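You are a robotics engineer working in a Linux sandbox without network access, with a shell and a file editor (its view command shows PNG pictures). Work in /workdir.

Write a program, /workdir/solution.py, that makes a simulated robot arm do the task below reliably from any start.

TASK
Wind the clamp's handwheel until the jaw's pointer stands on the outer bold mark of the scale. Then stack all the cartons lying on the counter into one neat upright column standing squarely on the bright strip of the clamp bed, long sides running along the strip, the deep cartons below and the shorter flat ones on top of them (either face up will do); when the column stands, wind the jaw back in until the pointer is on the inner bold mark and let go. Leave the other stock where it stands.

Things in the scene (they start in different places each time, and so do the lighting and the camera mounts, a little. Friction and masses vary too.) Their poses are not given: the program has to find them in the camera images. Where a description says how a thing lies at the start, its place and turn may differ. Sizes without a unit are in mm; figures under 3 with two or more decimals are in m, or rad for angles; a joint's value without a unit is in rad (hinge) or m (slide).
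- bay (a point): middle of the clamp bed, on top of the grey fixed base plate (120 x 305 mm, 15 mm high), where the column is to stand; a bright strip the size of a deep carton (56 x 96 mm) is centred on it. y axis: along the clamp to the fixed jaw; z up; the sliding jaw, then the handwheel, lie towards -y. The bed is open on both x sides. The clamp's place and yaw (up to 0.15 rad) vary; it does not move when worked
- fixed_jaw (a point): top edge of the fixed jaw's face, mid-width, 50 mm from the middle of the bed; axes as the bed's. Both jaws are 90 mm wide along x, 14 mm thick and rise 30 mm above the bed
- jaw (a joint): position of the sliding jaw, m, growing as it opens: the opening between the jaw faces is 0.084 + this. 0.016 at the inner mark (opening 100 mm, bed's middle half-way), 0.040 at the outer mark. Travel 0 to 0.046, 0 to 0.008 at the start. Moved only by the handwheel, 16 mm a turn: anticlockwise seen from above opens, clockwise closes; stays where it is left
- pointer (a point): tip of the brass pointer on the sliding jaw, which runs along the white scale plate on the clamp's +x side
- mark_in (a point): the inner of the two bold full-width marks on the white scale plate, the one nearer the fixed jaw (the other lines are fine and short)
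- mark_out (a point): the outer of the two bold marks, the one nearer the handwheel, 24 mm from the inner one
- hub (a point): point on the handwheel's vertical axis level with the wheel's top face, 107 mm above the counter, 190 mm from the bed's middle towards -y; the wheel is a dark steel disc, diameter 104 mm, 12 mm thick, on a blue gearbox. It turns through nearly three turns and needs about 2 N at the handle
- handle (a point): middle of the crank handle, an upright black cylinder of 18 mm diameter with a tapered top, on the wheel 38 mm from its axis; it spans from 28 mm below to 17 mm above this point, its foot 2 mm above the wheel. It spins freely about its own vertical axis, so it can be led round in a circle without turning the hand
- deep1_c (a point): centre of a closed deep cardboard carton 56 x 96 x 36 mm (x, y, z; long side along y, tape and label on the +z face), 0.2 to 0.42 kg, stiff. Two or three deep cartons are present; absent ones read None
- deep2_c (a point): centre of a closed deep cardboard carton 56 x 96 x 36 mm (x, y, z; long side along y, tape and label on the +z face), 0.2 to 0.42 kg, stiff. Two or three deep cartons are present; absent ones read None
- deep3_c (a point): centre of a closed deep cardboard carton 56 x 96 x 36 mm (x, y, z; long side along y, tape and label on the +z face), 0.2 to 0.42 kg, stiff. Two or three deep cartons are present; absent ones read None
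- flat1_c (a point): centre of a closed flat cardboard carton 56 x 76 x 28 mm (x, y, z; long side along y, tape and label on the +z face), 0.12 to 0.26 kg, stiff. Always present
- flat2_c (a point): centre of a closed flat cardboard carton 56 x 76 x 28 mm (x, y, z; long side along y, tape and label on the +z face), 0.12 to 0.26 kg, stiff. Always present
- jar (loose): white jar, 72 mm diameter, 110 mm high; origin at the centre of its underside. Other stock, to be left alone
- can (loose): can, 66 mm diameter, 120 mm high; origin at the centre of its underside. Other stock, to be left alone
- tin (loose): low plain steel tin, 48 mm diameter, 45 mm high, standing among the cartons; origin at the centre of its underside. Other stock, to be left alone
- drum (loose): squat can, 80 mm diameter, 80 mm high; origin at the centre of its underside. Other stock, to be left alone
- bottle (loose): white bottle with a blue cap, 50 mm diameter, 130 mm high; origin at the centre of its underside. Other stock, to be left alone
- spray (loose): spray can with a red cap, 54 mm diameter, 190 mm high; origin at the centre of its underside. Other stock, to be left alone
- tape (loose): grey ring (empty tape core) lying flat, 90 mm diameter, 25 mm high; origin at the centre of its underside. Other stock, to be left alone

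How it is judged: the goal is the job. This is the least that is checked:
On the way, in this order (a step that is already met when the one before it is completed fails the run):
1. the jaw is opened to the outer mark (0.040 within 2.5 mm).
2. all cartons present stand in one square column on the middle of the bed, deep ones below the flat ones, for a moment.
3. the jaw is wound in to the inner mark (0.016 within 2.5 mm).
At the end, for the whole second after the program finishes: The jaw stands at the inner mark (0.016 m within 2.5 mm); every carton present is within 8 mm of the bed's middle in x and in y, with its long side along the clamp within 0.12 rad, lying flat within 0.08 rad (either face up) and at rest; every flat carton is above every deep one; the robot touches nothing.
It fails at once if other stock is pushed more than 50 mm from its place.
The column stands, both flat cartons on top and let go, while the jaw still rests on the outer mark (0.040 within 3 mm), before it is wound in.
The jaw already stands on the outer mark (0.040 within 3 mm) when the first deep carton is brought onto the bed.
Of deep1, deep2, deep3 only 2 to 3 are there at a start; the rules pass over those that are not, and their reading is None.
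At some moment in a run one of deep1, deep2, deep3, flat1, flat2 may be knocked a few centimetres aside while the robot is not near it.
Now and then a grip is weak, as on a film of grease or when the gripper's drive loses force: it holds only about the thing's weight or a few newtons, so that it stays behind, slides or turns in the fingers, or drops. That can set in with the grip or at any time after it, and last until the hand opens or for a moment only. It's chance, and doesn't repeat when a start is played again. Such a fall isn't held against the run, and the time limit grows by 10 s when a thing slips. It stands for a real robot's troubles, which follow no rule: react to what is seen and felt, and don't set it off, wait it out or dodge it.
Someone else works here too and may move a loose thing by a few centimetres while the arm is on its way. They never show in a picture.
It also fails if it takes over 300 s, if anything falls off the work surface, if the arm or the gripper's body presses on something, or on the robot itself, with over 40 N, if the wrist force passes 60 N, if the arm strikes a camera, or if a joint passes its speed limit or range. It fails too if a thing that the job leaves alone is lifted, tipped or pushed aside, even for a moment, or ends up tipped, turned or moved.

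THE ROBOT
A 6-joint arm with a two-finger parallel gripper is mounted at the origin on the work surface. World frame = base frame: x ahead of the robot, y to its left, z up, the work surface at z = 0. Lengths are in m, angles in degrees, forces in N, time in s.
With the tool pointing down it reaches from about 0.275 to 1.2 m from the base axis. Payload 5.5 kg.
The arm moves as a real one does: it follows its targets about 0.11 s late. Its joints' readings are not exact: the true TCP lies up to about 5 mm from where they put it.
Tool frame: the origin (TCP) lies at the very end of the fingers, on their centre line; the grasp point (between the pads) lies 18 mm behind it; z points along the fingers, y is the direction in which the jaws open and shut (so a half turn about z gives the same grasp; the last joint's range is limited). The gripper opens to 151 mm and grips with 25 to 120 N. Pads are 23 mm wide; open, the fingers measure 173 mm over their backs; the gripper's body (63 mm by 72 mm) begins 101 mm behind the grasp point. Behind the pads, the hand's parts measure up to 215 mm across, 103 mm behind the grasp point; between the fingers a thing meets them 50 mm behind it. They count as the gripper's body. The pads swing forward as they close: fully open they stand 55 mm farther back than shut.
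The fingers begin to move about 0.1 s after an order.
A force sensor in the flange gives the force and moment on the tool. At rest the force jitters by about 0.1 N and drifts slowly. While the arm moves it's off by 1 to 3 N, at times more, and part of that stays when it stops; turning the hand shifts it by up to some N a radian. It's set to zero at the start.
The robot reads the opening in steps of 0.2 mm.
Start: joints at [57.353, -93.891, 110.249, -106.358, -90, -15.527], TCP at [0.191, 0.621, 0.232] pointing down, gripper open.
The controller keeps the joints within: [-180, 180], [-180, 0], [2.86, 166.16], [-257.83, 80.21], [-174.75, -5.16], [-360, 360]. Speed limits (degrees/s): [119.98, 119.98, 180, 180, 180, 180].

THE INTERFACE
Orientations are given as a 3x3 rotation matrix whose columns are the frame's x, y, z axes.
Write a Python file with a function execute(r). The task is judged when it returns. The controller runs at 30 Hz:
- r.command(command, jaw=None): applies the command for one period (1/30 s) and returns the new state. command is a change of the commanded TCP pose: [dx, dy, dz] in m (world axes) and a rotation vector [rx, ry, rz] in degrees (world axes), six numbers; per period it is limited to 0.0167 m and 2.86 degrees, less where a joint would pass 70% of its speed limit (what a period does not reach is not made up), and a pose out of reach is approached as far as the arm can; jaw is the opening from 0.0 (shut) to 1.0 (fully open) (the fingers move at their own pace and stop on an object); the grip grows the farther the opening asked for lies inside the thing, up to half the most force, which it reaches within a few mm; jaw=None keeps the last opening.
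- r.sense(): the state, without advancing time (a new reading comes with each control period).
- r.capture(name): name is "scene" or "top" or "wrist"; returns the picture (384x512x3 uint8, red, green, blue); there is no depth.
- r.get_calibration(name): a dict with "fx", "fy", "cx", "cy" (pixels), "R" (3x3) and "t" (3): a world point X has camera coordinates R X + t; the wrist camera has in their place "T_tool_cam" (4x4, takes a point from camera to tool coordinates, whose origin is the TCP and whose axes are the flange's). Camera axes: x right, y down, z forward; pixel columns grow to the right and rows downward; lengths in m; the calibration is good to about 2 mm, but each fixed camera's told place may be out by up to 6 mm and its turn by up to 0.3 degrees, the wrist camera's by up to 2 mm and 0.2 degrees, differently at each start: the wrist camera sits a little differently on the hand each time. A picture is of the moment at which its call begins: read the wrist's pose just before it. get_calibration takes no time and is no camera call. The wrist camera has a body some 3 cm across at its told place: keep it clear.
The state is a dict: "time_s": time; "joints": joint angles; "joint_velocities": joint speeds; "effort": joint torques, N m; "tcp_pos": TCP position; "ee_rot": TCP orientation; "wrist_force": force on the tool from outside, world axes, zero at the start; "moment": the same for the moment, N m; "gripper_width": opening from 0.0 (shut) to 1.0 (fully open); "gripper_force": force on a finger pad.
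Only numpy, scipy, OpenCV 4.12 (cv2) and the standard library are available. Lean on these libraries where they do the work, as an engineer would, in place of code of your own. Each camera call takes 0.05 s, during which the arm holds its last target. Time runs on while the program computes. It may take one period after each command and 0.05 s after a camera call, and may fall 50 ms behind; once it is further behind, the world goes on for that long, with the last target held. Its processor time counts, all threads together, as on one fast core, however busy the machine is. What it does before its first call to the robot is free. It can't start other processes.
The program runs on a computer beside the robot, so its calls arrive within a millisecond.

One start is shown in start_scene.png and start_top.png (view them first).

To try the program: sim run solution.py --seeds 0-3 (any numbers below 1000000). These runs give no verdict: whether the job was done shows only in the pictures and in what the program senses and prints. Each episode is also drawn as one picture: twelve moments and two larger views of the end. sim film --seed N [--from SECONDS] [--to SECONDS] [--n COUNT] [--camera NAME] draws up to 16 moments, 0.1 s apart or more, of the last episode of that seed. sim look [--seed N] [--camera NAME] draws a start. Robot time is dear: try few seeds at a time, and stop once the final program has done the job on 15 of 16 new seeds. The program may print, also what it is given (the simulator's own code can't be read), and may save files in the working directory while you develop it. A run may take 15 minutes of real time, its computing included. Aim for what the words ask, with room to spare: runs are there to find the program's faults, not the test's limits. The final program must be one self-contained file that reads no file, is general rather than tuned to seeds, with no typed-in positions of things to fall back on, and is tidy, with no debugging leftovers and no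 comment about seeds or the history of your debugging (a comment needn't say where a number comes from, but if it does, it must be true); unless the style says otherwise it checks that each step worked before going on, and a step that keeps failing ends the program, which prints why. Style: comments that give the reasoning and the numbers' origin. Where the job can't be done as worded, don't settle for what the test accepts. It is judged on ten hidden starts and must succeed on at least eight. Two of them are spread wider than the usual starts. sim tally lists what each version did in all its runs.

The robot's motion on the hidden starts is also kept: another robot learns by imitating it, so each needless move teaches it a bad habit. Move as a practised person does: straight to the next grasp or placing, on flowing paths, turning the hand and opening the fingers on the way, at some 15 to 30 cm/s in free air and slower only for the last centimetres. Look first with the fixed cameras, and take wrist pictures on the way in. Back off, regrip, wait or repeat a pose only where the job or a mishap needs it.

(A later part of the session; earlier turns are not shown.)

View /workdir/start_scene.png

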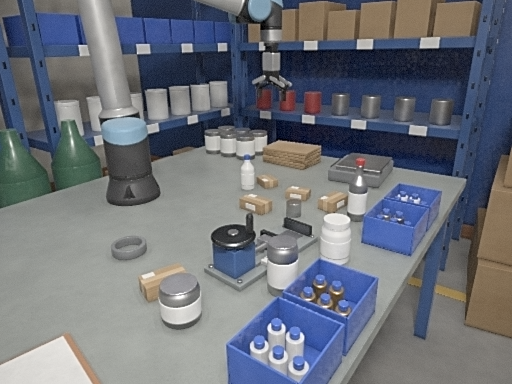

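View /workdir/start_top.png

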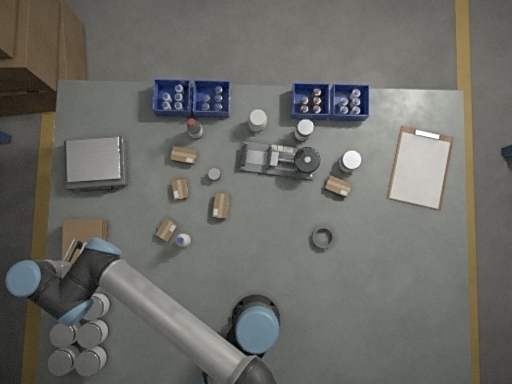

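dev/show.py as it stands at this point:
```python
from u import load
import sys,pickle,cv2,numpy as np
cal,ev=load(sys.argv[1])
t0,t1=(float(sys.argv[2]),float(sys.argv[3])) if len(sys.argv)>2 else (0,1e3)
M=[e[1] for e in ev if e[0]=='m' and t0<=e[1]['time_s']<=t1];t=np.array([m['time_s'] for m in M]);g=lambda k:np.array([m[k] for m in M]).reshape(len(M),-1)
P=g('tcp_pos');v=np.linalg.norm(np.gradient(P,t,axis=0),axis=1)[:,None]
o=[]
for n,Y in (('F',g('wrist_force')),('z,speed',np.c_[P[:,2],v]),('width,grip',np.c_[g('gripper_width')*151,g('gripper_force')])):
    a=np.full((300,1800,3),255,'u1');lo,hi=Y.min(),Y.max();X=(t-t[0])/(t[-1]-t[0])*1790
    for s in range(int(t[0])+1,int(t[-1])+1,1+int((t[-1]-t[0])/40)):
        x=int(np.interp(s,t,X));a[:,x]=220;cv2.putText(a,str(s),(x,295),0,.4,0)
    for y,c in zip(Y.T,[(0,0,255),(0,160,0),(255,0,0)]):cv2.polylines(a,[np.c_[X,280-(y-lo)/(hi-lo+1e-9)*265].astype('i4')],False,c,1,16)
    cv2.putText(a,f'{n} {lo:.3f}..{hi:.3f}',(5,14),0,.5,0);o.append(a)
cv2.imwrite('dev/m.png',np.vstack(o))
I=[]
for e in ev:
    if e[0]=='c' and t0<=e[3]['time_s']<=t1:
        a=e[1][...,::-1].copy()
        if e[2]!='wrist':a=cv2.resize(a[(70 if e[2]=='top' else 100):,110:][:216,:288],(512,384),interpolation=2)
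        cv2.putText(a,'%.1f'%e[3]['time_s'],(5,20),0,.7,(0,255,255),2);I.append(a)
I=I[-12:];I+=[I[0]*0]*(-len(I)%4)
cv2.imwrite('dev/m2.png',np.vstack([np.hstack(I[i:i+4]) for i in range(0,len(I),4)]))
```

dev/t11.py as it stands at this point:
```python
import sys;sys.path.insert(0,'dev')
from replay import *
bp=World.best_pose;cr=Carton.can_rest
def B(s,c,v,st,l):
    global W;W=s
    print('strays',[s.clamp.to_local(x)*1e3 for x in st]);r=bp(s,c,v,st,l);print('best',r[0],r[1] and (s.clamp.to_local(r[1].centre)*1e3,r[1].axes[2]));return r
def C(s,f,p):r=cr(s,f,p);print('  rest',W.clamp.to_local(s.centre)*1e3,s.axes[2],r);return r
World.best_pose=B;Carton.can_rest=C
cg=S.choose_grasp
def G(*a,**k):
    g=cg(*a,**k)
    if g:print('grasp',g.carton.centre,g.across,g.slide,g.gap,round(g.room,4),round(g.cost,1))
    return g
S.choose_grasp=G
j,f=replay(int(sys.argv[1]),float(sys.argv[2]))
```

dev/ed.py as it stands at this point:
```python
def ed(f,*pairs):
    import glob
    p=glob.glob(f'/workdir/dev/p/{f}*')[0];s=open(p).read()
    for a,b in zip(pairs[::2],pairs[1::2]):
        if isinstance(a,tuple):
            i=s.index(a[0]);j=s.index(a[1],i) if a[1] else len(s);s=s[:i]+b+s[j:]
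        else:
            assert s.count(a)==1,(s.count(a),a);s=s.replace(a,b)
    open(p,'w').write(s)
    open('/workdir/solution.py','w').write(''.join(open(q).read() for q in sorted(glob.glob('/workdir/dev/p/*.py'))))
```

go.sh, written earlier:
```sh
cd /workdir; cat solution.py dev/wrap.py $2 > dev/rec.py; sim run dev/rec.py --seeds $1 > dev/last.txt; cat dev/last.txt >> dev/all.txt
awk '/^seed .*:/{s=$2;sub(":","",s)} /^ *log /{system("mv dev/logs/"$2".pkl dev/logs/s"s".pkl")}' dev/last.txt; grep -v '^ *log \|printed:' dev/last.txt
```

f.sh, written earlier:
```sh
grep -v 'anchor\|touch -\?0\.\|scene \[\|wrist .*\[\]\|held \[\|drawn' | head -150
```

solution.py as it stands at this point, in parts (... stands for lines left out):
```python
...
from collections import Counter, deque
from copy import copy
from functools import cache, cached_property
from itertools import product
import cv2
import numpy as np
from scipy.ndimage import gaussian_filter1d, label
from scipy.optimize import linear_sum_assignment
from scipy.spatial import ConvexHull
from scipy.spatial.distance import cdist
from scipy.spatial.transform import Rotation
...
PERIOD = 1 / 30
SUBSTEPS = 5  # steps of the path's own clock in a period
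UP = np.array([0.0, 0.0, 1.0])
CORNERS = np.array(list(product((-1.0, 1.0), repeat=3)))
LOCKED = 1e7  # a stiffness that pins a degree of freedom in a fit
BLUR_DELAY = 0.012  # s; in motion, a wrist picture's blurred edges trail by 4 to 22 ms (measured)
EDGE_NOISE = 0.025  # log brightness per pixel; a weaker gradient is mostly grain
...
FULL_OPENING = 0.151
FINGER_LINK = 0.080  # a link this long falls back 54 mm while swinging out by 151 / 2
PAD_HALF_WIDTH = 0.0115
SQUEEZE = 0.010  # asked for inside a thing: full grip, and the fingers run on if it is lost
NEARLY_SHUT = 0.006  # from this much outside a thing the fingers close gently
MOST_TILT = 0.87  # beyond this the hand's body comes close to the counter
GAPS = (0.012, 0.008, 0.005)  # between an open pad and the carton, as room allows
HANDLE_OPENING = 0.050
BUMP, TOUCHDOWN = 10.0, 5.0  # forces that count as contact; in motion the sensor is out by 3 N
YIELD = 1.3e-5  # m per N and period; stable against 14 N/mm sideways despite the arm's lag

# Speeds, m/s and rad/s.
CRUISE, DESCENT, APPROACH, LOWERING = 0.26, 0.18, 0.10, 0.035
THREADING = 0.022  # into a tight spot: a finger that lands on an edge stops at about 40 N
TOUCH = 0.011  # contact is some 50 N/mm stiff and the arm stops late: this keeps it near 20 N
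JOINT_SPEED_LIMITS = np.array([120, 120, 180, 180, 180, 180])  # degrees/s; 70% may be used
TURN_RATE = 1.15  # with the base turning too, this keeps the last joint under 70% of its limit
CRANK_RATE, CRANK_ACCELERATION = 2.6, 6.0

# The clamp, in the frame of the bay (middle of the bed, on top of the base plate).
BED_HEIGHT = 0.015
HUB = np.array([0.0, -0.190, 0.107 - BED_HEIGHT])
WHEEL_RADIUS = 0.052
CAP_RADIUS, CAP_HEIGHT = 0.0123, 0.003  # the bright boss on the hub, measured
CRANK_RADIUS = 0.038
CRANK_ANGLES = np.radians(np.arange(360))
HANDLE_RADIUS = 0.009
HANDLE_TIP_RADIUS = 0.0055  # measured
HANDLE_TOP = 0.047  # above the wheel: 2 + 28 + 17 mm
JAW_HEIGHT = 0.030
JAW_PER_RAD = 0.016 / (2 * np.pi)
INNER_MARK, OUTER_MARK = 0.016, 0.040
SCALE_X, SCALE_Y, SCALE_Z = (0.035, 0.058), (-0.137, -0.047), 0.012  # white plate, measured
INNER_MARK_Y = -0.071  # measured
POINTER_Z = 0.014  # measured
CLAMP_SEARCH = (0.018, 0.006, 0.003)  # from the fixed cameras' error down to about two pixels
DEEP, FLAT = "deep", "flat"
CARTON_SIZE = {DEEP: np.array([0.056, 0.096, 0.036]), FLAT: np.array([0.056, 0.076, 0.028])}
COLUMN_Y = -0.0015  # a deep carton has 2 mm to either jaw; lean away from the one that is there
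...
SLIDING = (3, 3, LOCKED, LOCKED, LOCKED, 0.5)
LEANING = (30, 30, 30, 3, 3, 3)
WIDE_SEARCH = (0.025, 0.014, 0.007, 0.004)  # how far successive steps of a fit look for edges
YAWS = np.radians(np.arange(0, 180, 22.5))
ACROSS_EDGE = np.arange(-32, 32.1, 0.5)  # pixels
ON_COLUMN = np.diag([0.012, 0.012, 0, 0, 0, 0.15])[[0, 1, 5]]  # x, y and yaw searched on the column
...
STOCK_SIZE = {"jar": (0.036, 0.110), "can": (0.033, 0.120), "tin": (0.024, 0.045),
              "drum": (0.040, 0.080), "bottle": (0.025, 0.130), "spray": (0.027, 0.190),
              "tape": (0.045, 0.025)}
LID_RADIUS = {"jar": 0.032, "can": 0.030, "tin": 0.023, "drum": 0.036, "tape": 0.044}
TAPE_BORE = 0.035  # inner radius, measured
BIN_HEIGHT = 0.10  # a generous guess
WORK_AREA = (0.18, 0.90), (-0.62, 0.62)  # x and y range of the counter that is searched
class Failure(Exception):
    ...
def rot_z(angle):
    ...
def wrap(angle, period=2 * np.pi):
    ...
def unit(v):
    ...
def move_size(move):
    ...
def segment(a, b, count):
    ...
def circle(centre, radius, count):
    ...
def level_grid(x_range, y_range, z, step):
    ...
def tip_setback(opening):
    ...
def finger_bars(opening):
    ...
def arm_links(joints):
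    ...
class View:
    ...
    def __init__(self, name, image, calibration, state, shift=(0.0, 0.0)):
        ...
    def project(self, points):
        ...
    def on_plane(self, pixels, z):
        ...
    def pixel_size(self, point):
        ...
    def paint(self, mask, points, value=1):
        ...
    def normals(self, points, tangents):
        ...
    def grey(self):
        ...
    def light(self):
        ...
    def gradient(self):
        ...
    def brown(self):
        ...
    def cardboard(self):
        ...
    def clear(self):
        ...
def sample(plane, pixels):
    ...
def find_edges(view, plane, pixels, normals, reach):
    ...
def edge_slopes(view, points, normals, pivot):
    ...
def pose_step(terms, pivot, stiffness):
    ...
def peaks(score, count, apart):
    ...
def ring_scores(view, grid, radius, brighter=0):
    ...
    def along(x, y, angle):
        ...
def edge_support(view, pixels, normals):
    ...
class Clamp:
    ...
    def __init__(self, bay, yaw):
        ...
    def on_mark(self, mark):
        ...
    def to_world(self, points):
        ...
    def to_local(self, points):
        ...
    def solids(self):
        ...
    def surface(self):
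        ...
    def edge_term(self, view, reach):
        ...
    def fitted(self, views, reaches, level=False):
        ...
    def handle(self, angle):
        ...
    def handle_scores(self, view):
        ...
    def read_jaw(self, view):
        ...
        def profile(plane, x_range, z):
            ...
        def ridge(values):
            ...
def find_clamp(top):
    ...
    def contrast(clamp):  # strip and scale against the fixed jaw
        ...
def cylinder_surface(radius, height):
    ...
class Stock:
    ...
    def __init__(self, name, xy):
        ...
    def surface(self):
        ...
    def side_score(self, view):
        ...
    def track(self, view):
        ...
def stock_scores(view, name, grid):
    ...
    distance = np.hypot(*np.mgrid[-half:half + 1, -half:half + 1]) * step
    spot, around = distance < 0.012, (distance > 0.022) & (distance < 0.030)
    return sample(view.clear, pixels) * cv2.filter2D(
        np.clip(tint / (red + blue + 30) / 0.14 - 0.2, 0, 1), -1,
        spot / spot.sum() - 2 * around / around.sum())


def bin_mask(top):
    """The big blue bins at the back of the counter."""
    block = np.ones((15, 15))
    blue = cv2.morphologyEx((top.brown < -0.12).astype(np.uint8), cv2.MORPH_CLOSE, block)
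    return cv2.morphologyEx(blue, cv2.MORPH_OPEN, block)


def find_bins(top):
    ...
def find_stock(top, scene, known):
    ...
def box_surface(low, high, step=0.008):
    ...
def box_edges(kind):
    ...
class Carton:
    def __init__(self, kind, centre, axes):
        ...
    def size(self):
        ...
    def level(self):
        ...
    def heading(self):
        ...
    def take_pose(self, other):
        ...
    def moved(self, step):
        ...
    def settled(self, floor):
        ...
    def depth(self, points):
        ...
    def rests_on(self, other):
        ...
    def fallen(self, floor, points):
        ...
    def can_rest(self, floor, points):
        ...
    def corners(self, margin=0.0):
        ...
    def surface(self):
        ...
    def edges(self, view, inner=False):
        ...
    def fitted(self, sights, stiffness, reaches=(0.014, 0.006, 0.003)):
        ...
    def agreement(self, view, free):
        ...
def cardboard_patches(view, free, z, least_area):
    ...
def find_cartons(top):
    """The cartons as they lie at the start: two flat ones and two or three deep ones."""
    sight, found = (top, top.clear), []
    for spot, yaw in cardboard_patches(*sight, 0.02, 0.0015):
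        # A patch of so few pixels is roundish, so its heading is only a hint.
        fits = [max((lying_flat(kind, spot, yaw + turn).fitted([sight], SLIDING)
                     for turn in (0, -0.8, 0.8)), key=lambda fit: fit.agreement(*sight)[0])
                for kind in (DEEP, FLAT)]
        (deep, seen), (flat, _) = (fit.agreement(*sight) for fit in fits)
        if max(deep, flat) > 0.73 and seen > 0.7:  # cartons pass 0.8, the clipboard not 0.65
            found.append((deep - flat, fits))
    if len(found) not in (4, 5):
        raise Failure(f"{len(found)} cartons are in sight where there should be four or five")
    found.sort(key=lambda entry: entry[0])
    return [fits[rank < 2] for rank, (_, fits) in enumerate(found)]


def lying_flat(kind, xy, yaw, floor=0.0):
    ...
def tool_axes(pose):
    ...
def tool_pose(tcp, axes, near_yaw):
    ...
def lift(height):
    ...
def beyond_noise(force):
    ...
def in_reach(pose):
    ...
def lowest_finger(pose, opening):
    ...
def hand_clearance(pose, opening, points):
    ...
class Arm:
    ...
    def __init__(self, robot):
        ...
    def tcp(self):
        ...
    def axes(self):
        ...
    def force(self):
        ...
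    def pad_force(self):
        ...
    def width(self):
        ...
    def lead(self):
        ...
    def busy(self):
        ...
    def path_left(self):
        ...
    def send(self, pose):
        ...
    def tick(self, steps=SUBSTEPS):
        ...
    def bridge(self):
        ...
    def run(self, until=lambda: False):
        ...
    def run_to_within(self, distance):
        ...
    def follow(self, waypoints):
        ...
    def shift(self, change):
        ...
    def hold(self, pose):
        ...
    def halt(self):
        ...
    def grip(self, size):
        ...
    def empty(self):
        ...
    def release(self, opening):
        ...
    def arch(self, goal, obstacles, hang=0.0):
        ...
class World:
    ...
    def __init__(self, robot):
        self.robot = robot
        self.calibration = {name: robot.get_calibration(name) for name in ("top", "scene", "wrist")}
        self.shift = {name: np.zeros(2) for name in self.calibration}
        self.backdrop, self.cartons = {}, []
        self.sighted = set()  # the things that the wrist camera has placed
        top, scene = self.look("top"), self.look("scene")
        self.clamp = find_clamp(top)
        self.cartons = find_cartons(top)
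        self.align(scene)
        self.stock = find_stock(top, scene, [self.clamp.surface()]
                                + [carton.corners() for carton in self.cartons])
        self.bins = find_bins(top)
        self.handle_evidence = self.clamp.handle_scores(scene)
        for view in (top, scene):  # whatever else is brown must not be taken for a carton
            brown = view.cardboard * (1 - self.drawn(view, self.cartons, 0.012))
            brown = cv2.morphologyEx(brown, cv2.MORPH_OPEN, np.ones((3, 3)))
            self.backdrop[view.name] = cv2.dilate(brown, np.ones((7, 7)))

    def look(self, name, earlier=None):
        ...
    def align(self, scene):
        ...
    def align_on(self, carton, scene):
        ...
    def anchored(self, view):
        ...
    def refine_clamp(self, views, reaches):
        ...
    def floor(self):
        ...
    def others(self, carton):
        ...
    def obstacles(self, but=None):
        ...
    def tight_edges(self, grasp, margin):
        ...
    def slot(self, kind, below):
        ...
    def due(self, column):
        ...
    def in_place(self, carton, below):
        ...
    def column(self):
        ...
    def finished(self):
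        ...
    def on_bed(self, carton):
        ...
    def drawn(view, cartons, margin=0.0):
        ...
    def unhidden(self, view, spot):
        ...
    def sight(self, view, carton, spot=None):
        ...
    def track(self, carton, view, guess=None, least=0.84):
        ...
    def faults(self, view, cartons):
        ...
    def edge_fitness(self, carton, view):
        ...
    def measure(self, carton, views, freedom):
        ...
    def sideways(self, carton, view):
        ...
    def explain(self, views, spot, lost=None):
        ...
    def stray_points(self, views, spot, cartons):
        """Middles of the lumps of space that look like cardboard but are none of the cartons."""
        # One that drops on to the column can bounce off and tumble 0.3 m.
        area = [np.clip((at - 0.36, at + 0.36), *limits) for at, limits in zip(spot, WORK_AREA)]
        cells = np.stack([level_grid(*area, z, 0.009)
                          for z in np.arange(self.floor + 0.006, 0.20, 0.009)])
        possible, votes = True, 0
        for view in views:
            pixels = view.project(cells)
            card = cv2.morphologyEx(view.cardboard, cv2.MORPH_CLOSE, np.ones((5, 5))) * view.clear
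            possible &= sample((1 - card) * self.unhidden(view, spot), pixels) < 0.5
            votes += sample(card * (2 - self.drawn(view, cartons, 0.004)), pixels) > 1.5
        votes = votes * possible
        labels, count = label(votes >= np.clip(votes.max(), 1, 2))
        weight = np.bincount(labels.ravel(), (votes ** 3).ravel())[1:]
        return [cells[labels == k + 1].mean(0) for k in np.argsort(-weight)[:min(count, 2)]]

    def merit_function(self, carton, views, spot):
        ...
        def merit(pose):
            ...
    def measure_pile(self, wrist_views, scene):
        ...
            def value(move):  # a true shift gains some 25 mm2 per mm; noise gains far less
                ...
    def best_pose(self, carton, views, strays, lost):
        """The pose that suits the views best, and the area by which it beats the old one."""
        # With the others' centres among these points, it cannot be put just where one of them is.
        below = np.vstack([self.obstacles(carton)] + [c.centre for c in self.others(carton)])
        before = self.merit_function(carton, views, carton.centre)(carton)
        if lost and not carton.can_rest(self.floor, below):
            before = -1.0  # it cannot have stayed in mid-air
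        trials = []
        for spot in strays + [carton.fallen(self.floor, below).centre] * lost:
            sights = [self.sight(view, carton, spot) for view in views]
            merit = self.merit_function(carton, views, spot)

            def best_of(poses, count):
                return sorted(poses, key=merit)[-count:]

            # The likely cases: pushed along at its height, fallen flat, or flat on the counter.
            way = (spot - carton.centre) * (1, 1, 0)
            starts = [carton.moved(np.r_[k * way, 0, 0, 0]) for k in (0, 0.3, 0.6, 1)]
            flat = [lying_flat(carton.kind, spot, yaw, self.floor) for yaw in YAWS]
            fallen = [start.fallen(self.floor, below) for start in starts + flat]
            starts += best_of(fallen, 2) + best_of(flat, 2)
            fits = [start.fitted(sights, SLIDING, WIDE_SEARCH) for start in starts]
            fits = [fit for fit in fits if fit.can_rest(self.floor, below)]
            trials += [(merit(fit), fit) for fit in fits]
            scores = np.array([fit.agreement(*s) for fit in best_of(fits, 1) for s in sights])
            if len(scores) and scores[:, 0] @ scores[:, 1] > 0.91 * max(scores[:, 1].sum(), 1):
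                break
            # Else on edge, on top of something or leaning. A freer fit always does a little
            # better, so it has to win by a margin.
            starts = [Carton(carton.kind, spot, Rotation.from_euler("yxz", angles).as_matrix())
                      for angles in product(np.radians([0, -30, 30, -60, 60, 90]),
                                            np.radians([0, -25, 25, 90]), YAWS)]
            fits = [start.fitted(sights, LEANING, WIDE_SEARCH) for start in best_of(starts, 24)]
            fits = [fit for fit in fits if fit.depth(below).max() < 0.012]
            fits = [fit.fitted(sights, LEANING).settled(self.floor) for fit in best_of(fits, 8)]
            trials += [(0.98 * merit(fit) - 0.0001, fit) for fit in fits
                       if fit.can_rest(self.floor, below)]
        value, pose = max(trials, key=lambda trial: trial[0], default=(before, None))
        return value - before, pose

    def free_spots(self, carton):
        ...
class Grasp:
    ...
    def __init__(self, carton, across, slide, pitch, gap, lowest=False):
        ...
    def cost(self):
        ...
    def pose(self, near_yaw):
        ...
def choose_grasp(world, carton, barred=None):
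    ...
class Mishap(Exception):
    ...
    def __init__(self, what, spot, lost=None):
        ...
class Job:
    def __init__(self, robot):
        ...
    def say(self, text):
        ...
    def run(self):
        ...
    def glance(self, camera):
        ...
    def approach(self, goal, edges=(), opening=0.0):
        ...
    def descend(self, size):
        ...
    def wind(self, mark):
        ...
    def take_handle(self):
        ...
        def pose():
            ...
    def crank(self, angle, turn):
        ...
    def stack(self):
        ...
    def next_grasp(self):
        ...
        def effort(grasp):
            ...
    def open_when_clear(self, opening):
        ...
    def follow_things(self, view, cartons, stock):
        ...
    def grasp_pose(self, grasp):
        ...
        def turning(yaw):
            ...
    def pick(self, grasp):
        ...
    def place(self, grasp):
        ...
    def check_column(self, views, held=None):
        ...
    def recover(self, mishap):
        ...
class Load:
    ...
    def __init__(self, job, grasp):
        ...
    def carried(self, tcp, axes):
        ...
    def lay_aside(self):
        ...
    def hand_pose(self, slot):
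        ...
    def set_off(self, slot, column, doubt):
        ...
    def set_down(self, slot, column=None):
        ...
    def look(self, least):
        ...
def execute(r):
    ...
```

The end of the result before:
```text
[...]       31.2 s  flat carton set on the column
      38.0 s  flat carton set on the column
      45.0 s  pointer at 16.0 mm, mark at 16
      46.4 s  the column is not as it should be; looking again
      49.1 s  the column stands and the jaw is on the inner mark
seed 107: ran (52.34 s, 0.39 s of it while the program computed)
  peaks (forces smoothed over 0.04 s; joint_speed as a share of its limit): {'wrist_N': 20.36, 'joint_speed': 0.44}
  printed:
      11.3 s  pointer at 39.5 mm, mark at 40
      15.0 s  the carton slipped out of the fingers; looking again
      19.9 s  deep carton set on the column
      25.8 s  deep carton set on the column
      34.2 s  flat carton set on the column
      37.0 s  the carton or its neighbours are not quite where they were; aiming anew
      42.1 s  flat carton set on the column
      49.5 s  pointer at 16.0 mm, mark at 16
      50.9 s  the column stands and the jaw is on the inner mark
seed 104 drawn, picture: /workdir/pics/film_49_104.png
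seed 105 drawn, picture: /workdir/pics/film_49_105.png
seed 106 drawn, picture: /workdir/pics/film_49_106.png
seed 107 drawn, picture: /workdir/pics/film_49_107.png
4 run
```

```bash
cd /workdir; python3 dev/show.py 15 40 54; python3 dev/t11.py 15 62 | sed -n '/^  40.8/,$p' | grep -v rest; sim film --seed 106 --from 45 --to 50.5 --n 8 --camera wrist
```

View /workdir/dev/m2.png

View /workdir/pics/film_49_106.png

```text
  40.8 s  the column is not as it should be; looking again
strays [array([135.8766, -48.0863,  43.2439]), array([146.9567, -74.5586,  -9.    ])]
best 0.0016841081467769863 (array([139.011 , -58.2825,  33.7941]), array([-0.8417, -0.5396, -0.0205]))
strays [array([ 231.1284, -130.4917,   98.0308]), array([ 254.2689, -157.9998,   47.5714])]
best 4.621854096043812e-05 (array([139.0747, -58.2109,  33.7941]), array([-0.8417, -0.5396, -0.0205]))
grasp [ 0.7943 -0.1063  0.0499] 1 0 0.012 0.011 25.4
  46.3 s  there is no room for the fingers; looking again
strays [array([135.6621, -49.8074,  43.6154]), array([ 232.1649, -158.8684,   46.5   ])]
best 0.00019315834216438897 (array([137.7305, -48.0797,  33.7941]), array([-0.8417, -0.5396, -0.0205]))
strays [array([ 232.1649, -158.8684,   46.5   ]), array([ 195.3911, -113.3409,   31.5   ])]
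best 0.000193247123249649 (array([137.7305, -48.0797,  33.7941]), array([-0.8417, -0.5396, -0.0205]))
grasp [ 0.7928 -0.0968  0.0499] 1 -0.01 0.008 0.0031 35.7
grasp [ 0.7925 -0.0964  0.0499] 1 -0.01 0.005 0.0038 38.0
  53.3 s  there is no room for the fingers; looking again
strays [array([136.2396, -52.5755,  44.7429]), array([ 233.1221, -156.5893,   48.75  ])]
best 0.00022617852776115948 (array([137.7084, -47.5879,  33.7941]), array([-0.8417, -0.5396, -0.0205]))
strays [array([ 233.1221, -156.5893,   48.75  ]), array([ 223.7092, -117.0203,   27.    ])]
best 0.0002626486223681157 (array([137.7137, -47.6221,  33.7941]), array([-0.8417, -0.5396, -0.0205]))
strays [array([ 233.1221, -156.5893,   48.75  ]), array([ 223.7092, -117.0203,   27.    ])]
best 0.0002670932215218722 (array([137.7162, -47.6655,  33.7941]), array([-0.8417, -0.5396, -0.0205]))
strays [array([ 233.1221, -156.5893,   48.75  ]), array([ 223.7092, -117.0203,   27.    ])]
best 0.000268064868134024 (array([137.7247, -47.6071,  33.7941]), array([-0.8417, -0.5396, -0.0205]))
grasp [ 0.7945 -0.0956  0.0499] 1 -0.01 0.005 0.0032 38.9
grasp [ 0.7924 -0.0967  0.0499] 1 -0.01 0.005 0.0035 38.4
  61.4 s  there is no room for the fingers; looking again
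until
picture: /workdir/pics/part_6_106.png
```

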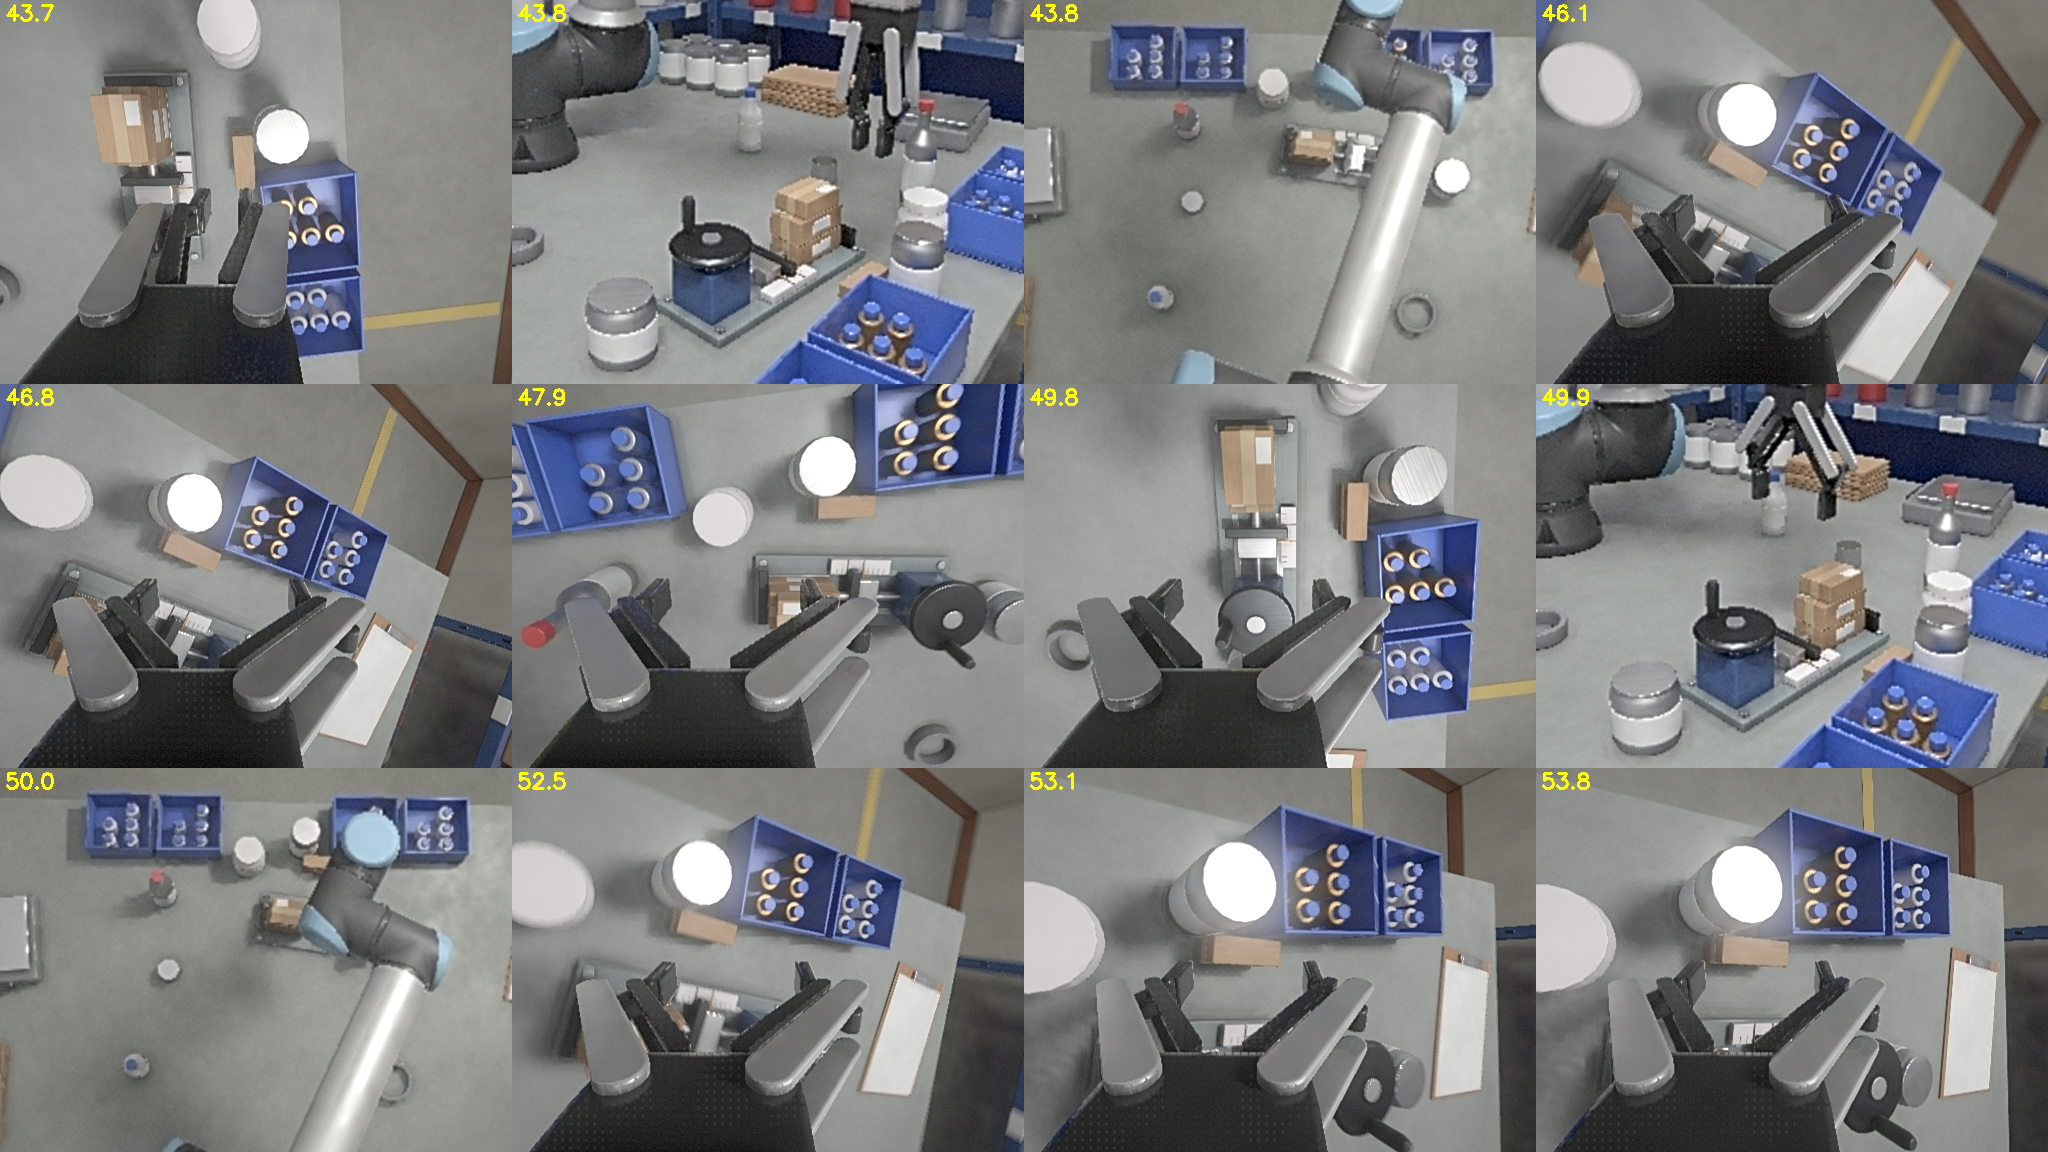

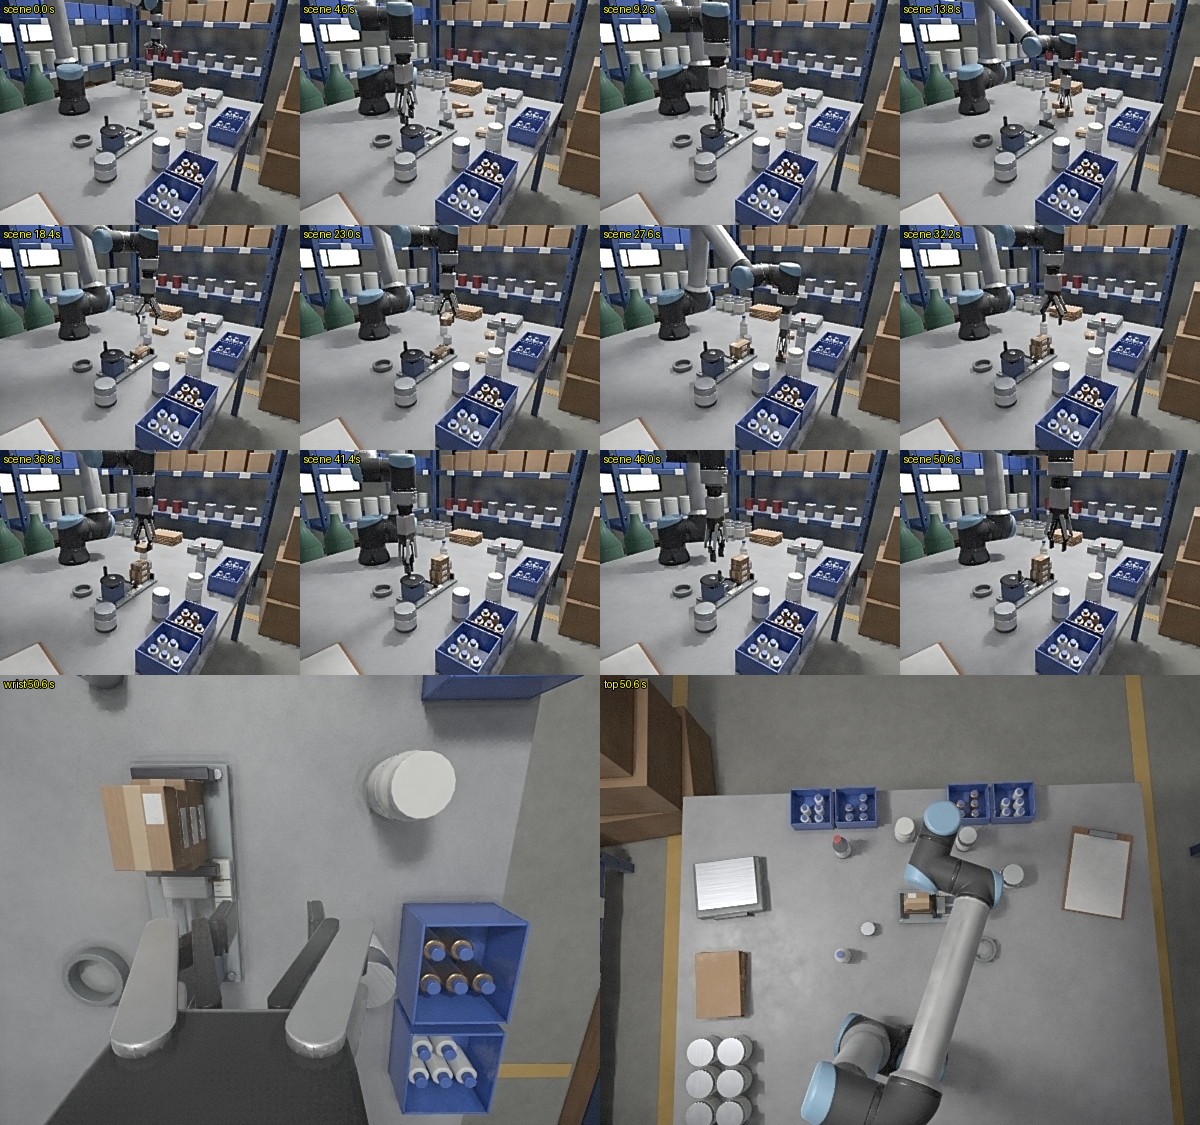

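```bash
cd /workdir/dev; python3 - <<'E'
from ed import ed
ed('60','''            self.backdrop[view.name] = cv2.dilate(brown, np.ones((7, 7)))
''','''            self.backdrop[view.name] = cv2.dilate(brown, np.ones((7, 7)))
        self.backdrop["scene"] |= bin_mask(scene)  # from the side, a bin can hide a carton
''','''            # The likely cases: pushed along at its height, fallen flat, or flat on the counter.
''','''            # The likely cases: pushed along at its height, fallen flat on top of something,
            # or on the counter on one of its faces.
''','''            starts += best_of(fallen, 2) + best_of(flat, 2)
''','''            on_edge = [Carton(carton.kind, (*spot[:2], self.floor + carton.size[up] / 2),
                              rot_z(yaw) @ np.roll(np.eye(3), up + 1, axis=1))
                       for up, yaw in product((0, 1), YAWS)]
            starts += best_of(fallen, 2) + best_of(flat, 2) + best_of(on_edge, 3)
''','''            # Else on edge, on top of something or leaning. A freer fit always does a little
            # better, so it has to win by a margin.
''','''            # Else it leans. A freer fit always does a little better, so it has to win by a margin.
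''','0.98 * merit(fit) - 0.0001','0.96 * merit(fit) - 0.0001')
ed('40','def bin_mask(top):','def bin_mask(view):','(top.brown < -0.12)','(view.brown < -0.12)')
import numpy as np
for up in(0,1):m=np.roll(np.eye(3),up+1,axis=1);print(m[:,up],np.linalg.det(m))
E
cd ..; python3 dev/t11.py 15 47 | sed -n '/^  40.8/,$p' | head -50; awk 'length>100' solution.py
```

View /workdir/pics/part_6_106.png

```text
[0. 0. 1.] 1.0
[0. 0. 1.] 1.0
  40.8 s  the column is not as it should be; looking again
strays [array([135.7211, -51.5284,  16.4118])]
  rest [ 19.9532   2.7748 114.    ] [0. 0. 1.] True
  rest [ 49.2643 -19.334  114.    ] [ 0. -0.  1.] True
  rest [ 81.8961 -21.1299 114.    ] [-0. -0.  1.] False
  rest [125.7966 -42.8194 114.    ] [-0.  0.  1.] True
  rest [137.2574 -52.7803  -1.    ] [-0.  0.  1.] True
  rest [135.0184 -52.0991  -1.    ] [ 0. -0.  1.] True
  rest [143.7138 -45.3772  -1.    ] [0. 0. 1.] False
  rest [135.0184 -52.0991  -1.    ] [ 0. -0.  1.] True
  rest [138.0539 -55.6115  13.    ] [ 1. -0. -0.] True
  rest [138.0065 -46.6911  23.    ] [ 0.  1. -0.] True
  rest [138.078 -55.604  13.   ] [ 1.  0. -0.] True
  rest [138.1907 -44.5627   4.622 ] [-0.  1.  0.] False
  rest [138.1907 -44.5627   4.622 ] [-0.  1.  0.] False
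  rest [138.1354 -46.6365   4.8851] [-0.  1.  0.] False
  rest [138.1354 -46.6365   4.8851] [ 0.  1. -0.] False
  rest [138.099  -54.3124  13.    ] [-1. -0.  0.] True
  rest [138.109  -54.3563  13.    ] [-1. -0.  0.] True
  rest [138.0953 -54.3365  13.    ] [-1.  0. -0.] True
  rest [138.1177 -54.2806  13.    ] [-1.  0. -0.] True
best 0.0025368008056250403 (array([138.0539, -55.6115,  13.    ]), array([ 1., -0., -0.]))
grasp [ 0.7937 -0.1036  0.0291] 1 0 0.012 0.01 25.7
diverged at 46.1083
```

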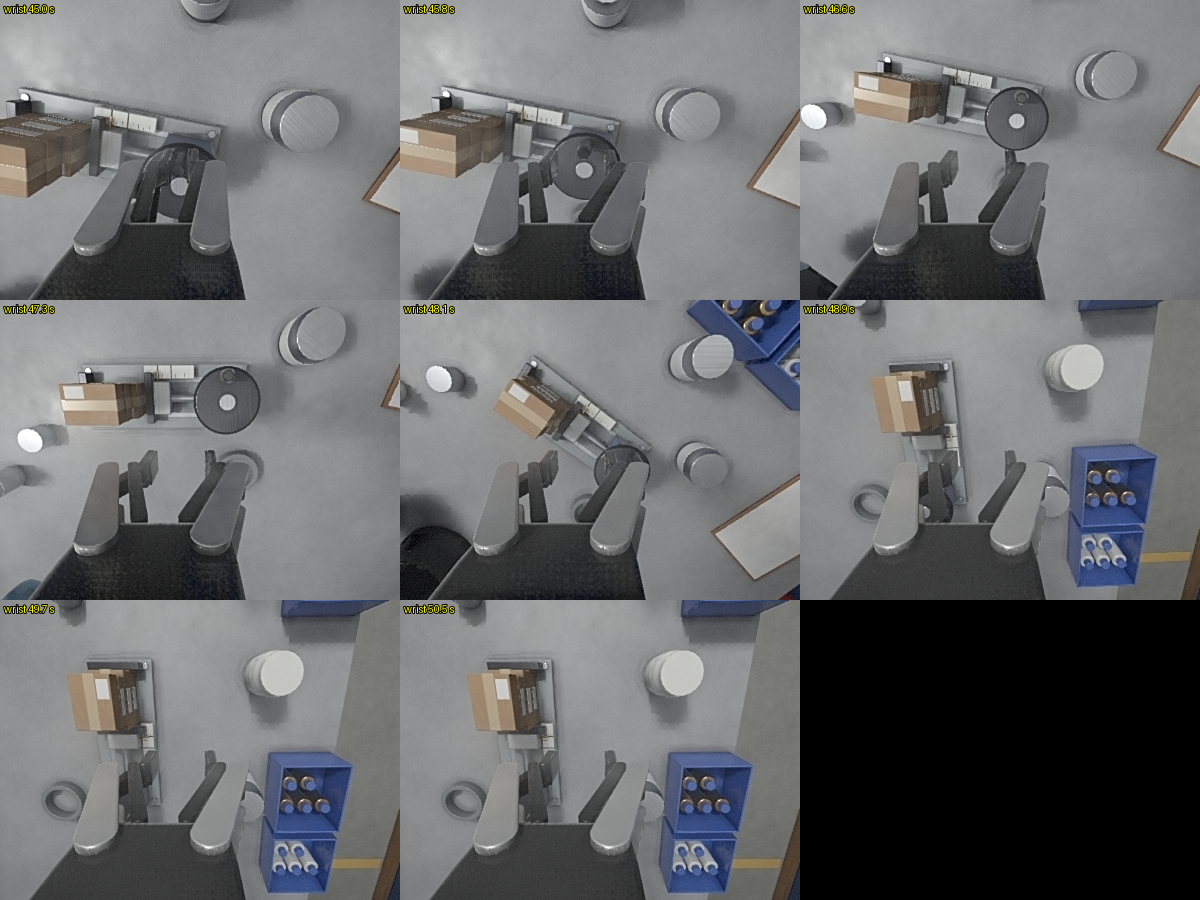

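```bash
cd /workdir/dev; python3 - <<'E'
from ed import ed
ed('10',"# into a tight spot: a finger that lands on an edge stops at about 40 N","# twice TOUCH: a finger that lands on an edge should stop at some 40 N")
ed('60',"# One that drops on to the column can bounce off and tumble 0.3 m.","# One that drops onto the column can bounce off and tumble a quarter of a metre.")
ed('40',"        if max(deep, flat) > 0.73 and seen > 0.7:  # cartons pass 0.8, the clipboard not 0.65\n","        # Cartons score over 0.8, the clipboard's brown rim under 0.65 (measured).\n        if max(deep, flat) > 0.73 and seen > 0.7:\n")
E
cd ..; sed -n '/^class Job/,/    def crank/p;/    def pick/,/    def place/p' solution.py; grep -n -i 'seed\|DEV\b\|debug\|open(' solution.py; sh dev/go.sh 15 | sh dev/f.sh
```

```text
class Job:
    def __init__(self, robot):
        self.world = World(robot)
        self.arm = Arm(robot)
        self.unloaded = None  # what the force sensor read just before the handle was gripped
        self.cleared = False  # a close look has found the column sound, whatever fixed cameras say
        self.barred = {}  # carton: the way across it on which the fingers last met something

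    def say(self, text):
        print(f"{self.arm.state['time_s']:6.1f} s  {text}")

    def run(self):
        arm, world = self.arm, self.world
        for _ in range(4):  # once, unless the finished column gets knocked
            if not world.finished():
                if not world.clamp.on_mark(OUTER_MARK):
                    self.wind(OUTER_MARK)
                self.stack()
            try:
                self.wind(INNER_MARK)
                # Leave the handle upwards and towards the column, to get all of it into view.
                lookout = np.r_[world.clamp.to_world((-0.03, -0.15, 0.21)), arm.lead[3:]]
                arm.follow([(arm.lead + lift(0.06), DESCENT), (lookout, DESCENT)])
                arm.run()
                self.check_column([world.anchored(world.look("wrist")), world.look("scene")])
            except Mishap as mishap:
                self.recover(mishap)
            if world.finished() and world.clamp.on_mark(INNER_MARK):
                return self.say("the column stands and the jaw is on the inner mark")
        raise Failure("the column does not stay in place while the jaw is wound in")

    def glance(self, camera):
        """A picture taken in passing."""
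        earlier = self.arm.state
        self.arm.bridge()
        view = self.world.look(camera, earlier)
        self.arm.bridge()
        return view

    def approach(self, goal, edges=(), opening=0.0):
        """Set off over the obstacles, to come in along the fingers for the last 6 cm.

        The fingertips, at that opening, pass the heights in `edges` slowly.
        """
        back = -np.r_[tool_axes(goal)[:, 2], 0, 0, 0]
        path = self.arm.arch(goal + 0.06 * back, self.world.obstacles())
        if len(edges):
            ahead = np.clip(edges - lowest_finger(goal, opening), 0.006, 0.05)
            path += [(goal + (ahead.max() + 0.009) * back, APPROACH),
                     (goal + (ahead.min() - 0.006) * back, THREADING)]
        self.arm.follow(path + [(goal, APPROACH)])

    def descend(self, size):
        """Finish an approach to a thing of that size; False if the hand meets something."""
        arm = self.arm
        unloaded = arm.force
        while arm.busy:
            if (unloaded - arm.force) @ arm.axes[:, 2] > BUMP:
                arm.halt()
                return False
            if not arm.waypoints and np.linalg.norm((arm.lead - arm.sent)[:3]) < 0.003:
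                arm.opening = size + NEARLY_SHUT  # the fingers start 0.1 s late, as the arm arrives
            arm.tick()
        return True

    # ---- the handwheel

    def wind(self, mark):
        """Wind the pointer onto a mark and let go."""
        arm, world, clamp = self.arm, self.world, self.world.clamp
        first, stills = clamp.jaw is None, []
        for _ in range(6):
            angle = self.take_handle()
            for _ in range(5):
                stills.append(world.look("wrist"))
                reading = clamp.read_jaw(stills[-1])
                if reading is not None:
                    clamp.jaw = reading
                elif angle is None:
                    break
                else:
                    self.say("the pointer cannot be read from here; going by the turns made")
                if clamp.on_mark(mark):
                    self.say(f"pointer at {1000 * clamp.jaw:.1f} mm, mark at {1000 * mark:.0f}")
                    arm.opening = HANDLE_OPENING
                    arm.tick()
                    if first:  # pictures taken in motion are blurred, and out by up to 3 mm
                        world.refine_clamp([stills[0], stills[-1]], (0.006, 0.003, 0.003))
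                    return arm.release(HANDLE_OPENING)
                if angle is None:
                    break
                # The jaw starts nearly shut, so there is room for a quarter turn to another view.
                turn = np.pi / 2 if clamp.jaw is None else (mark - clamp.jaw) / JAW_PER_RAD
                angle = self.crank(angle, turn)
            arm.release(HANDLE_OPENING)
        raise Failure("the pointer cannot be brought onto its mark")

    def take_handle(self):
        """Grip the handle. Returns the crank's angle, or None after a miss."""
        arm, world = self.arm, self.world

        def pose():
            # With the camera on the clamp's +x side, its wide view takes in scale and bed.
            foot = world.clamp.handle(CRANK_ANGLES[world.handle_evidence.argmax()])
            return np.r_[foot + 0.012 * UP, 0, 0, world.clamp.yaw + 0.2]

        first = world.clamp.jaw is None
        if np.linalg.norm(arm.tcp - world.clamp.to_world(HUB)) < 0.07:
            # Another try: the fingers hide the handle until the hand has risen.
            arm.follow([(arm.lead + lift(0.10), DESCENT)])
            arm.run()
            world.handle_evidence += world.clamp.handle_scores(world.look("scene"))
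        goal, views = pose(), []
        self.approach(goal)
        self.open_when_clear(HANDLE_OPENING)
        while arm.path_left() > 0.45:  # the first way here leads over the cartons
            self.follow_things(self.glance("wrist"), world.cartons, world.stock)
            further = max(arm.path_left() - 0.12, 0.45)
            arm.run(lambda: arm.path_left() <= further)
        for distance in (0.30, 0.21, 0.13) if first else (0.13,):
            arm.run_to_within(distance)
            view = self.glance("wrist")
            if first and world.refine_clamp(views + [view], CLAMP_SEARCH):
                views.append(view)
            arm.tick()
            world.handle_evidence += world.clamp.handle_scores(view)
            change, goal = pose() - goal, pose()
            if np.linalg.norm(change[:3]) < 0.1 * distance:
                arm.shift(change)
            else:
                self.approach(goal)
        arm.run_to_within(0.06)
        if self.descend(2 * HANDLE_RADIUS):
            if world.finished():  # about to wind in: the column must still be standing
                self.check_column([world.look("scene")])
            self.unloaded = arm.force
            if arm.grip(2 * HANDLE_RADIUS):
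                return CRANK_ANGLES[world.handle_evidence.argmax()]
        self.say("missed the handle")
        world.handle_evidence *= 0.3
        return None

    def crank(self, angle, turn):
    def pick(self, grasp):
        """Go and grip a carton, watching it on the way in. Returns the grasp used."""
        arm, world, carton = self.arm, self.world, grasp.carton
        goal, edges = self.grasp_pose(grasp), world.tight_edges(grasp, 0.014)
        self.approach(goal, edges, grasp.opening)
        self.open_when_clear(grasp.opening)
        # On the bed it has just been measured, and has no outline against the other cartons.
        # Otherwise the second picture is as late as still leaves room to stop above it.
        distances, seen = deque([] if world.on_bed(carton) else [0.17, 0.09]), False
        for _ in range(6):
            if not distances:
                break
            arm.run_to_within(distances.popleft())
            view = self.glance("wrist")
            found = world.track(carton, view, least=0.84 if carton.level else 0.72)
            seen = seen or found
            if found is False or (carton.level and not (seen or distances)):
                arm.halt()
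                raise Mishap("a carton is not where it was", carton.centre, carton)
            xy = carton.centre[:2]
            self.follow_things(
                view, [c for c in world.others(carton)
                       if np.linalg.norm(c.centre[:2] - xy) < 0.17 and not world.on_bed(c)],
                [thing for thing in world.stock if np.linalg.norm(thing.xy - xy) < 0.17])
            if hand_clearance(grasp.pose(0.0), grasp.opening, world.obstacles(carton)) < 0.007:
                grasp = choose_grasp(world, carton)
                if not grasp:
                    arm.halt()
                    raise Mishap("there is no room for the fingers", carton.centre, carton)
                arm.opening = grasp.opening
            change = grasp.pose(goal[5]) - goal
            goal = goal + change
            # A late correction is only half made by the time the fingertips reach the carton.
            in_time = distances or abs(change[:3] @ arm.axes[:, 1]) < 0.6 * grasp.gap
            foreseen = all(abs(edges - edge).min(initial=1) < 0.004
                           for edge in world.tight_edges(grasp, 0.009))
            if in_time and foreseen and move_size(change) < 0.015 and abs(change[5]) < 0.12:
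                arm.shift(change)
            else:
                self.say("the carton or its neighbours are not quite where they were; aiming anew")
                if not distances:
                    arm.halt()
                edges = world.tight_edges(grasp, 0.014)
                self.approach(goal, edges, grasp.opening)
                distances = deque([0.075])
        if not self.descend(grasp.size):
            self.barred[carton] = grasp.across
            raise Mishap("the fingers met something", carton.centre, carton)
        try:
            # The fingers take a moment to close: time enough to see that the column is still fit.
            if world.column() and not world.on_bed(carton):
                self.check_column([world.look("scene"), world.look("top")])
            if not arm.grip(grasp.size):
                raise Mishap("the fingers have no hold on the carton", carton.centre, carton)
        except Mishap:
            arm.release(grasp.opening)
            raise
        self.barred.pop(carton, None)
        return grasp

    def place(self, grasp):
seed 15: ran (69.78 s, 0.71 s of it while the program computed)
  peaks (forces smoothed over 0.04 s; joint_speed as a share of its limit): {'wrist_N': 20.68, 'joint_speed': 0.48}; upsets: ['flat1 knocked at 40.1 s']
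      10.8 s  pointer at 39.8 mm, mark at 40
      18.0 s  deep carton set on the column
      24.3 s  deep carton set on the column
      31.5 s  flat carton set on the column
      38.3 s  flat carton set on the column
      40.7 s  the column is not as it should be; looking again
      52.5 s  the carton was let tip over; looking again
      59.9 s  flat carton set on the column
      66.8 s  pointer at 16.2 mm, mark at 16
      68.3 s  the column stands and the jaw is on the inner mark
1 run
```

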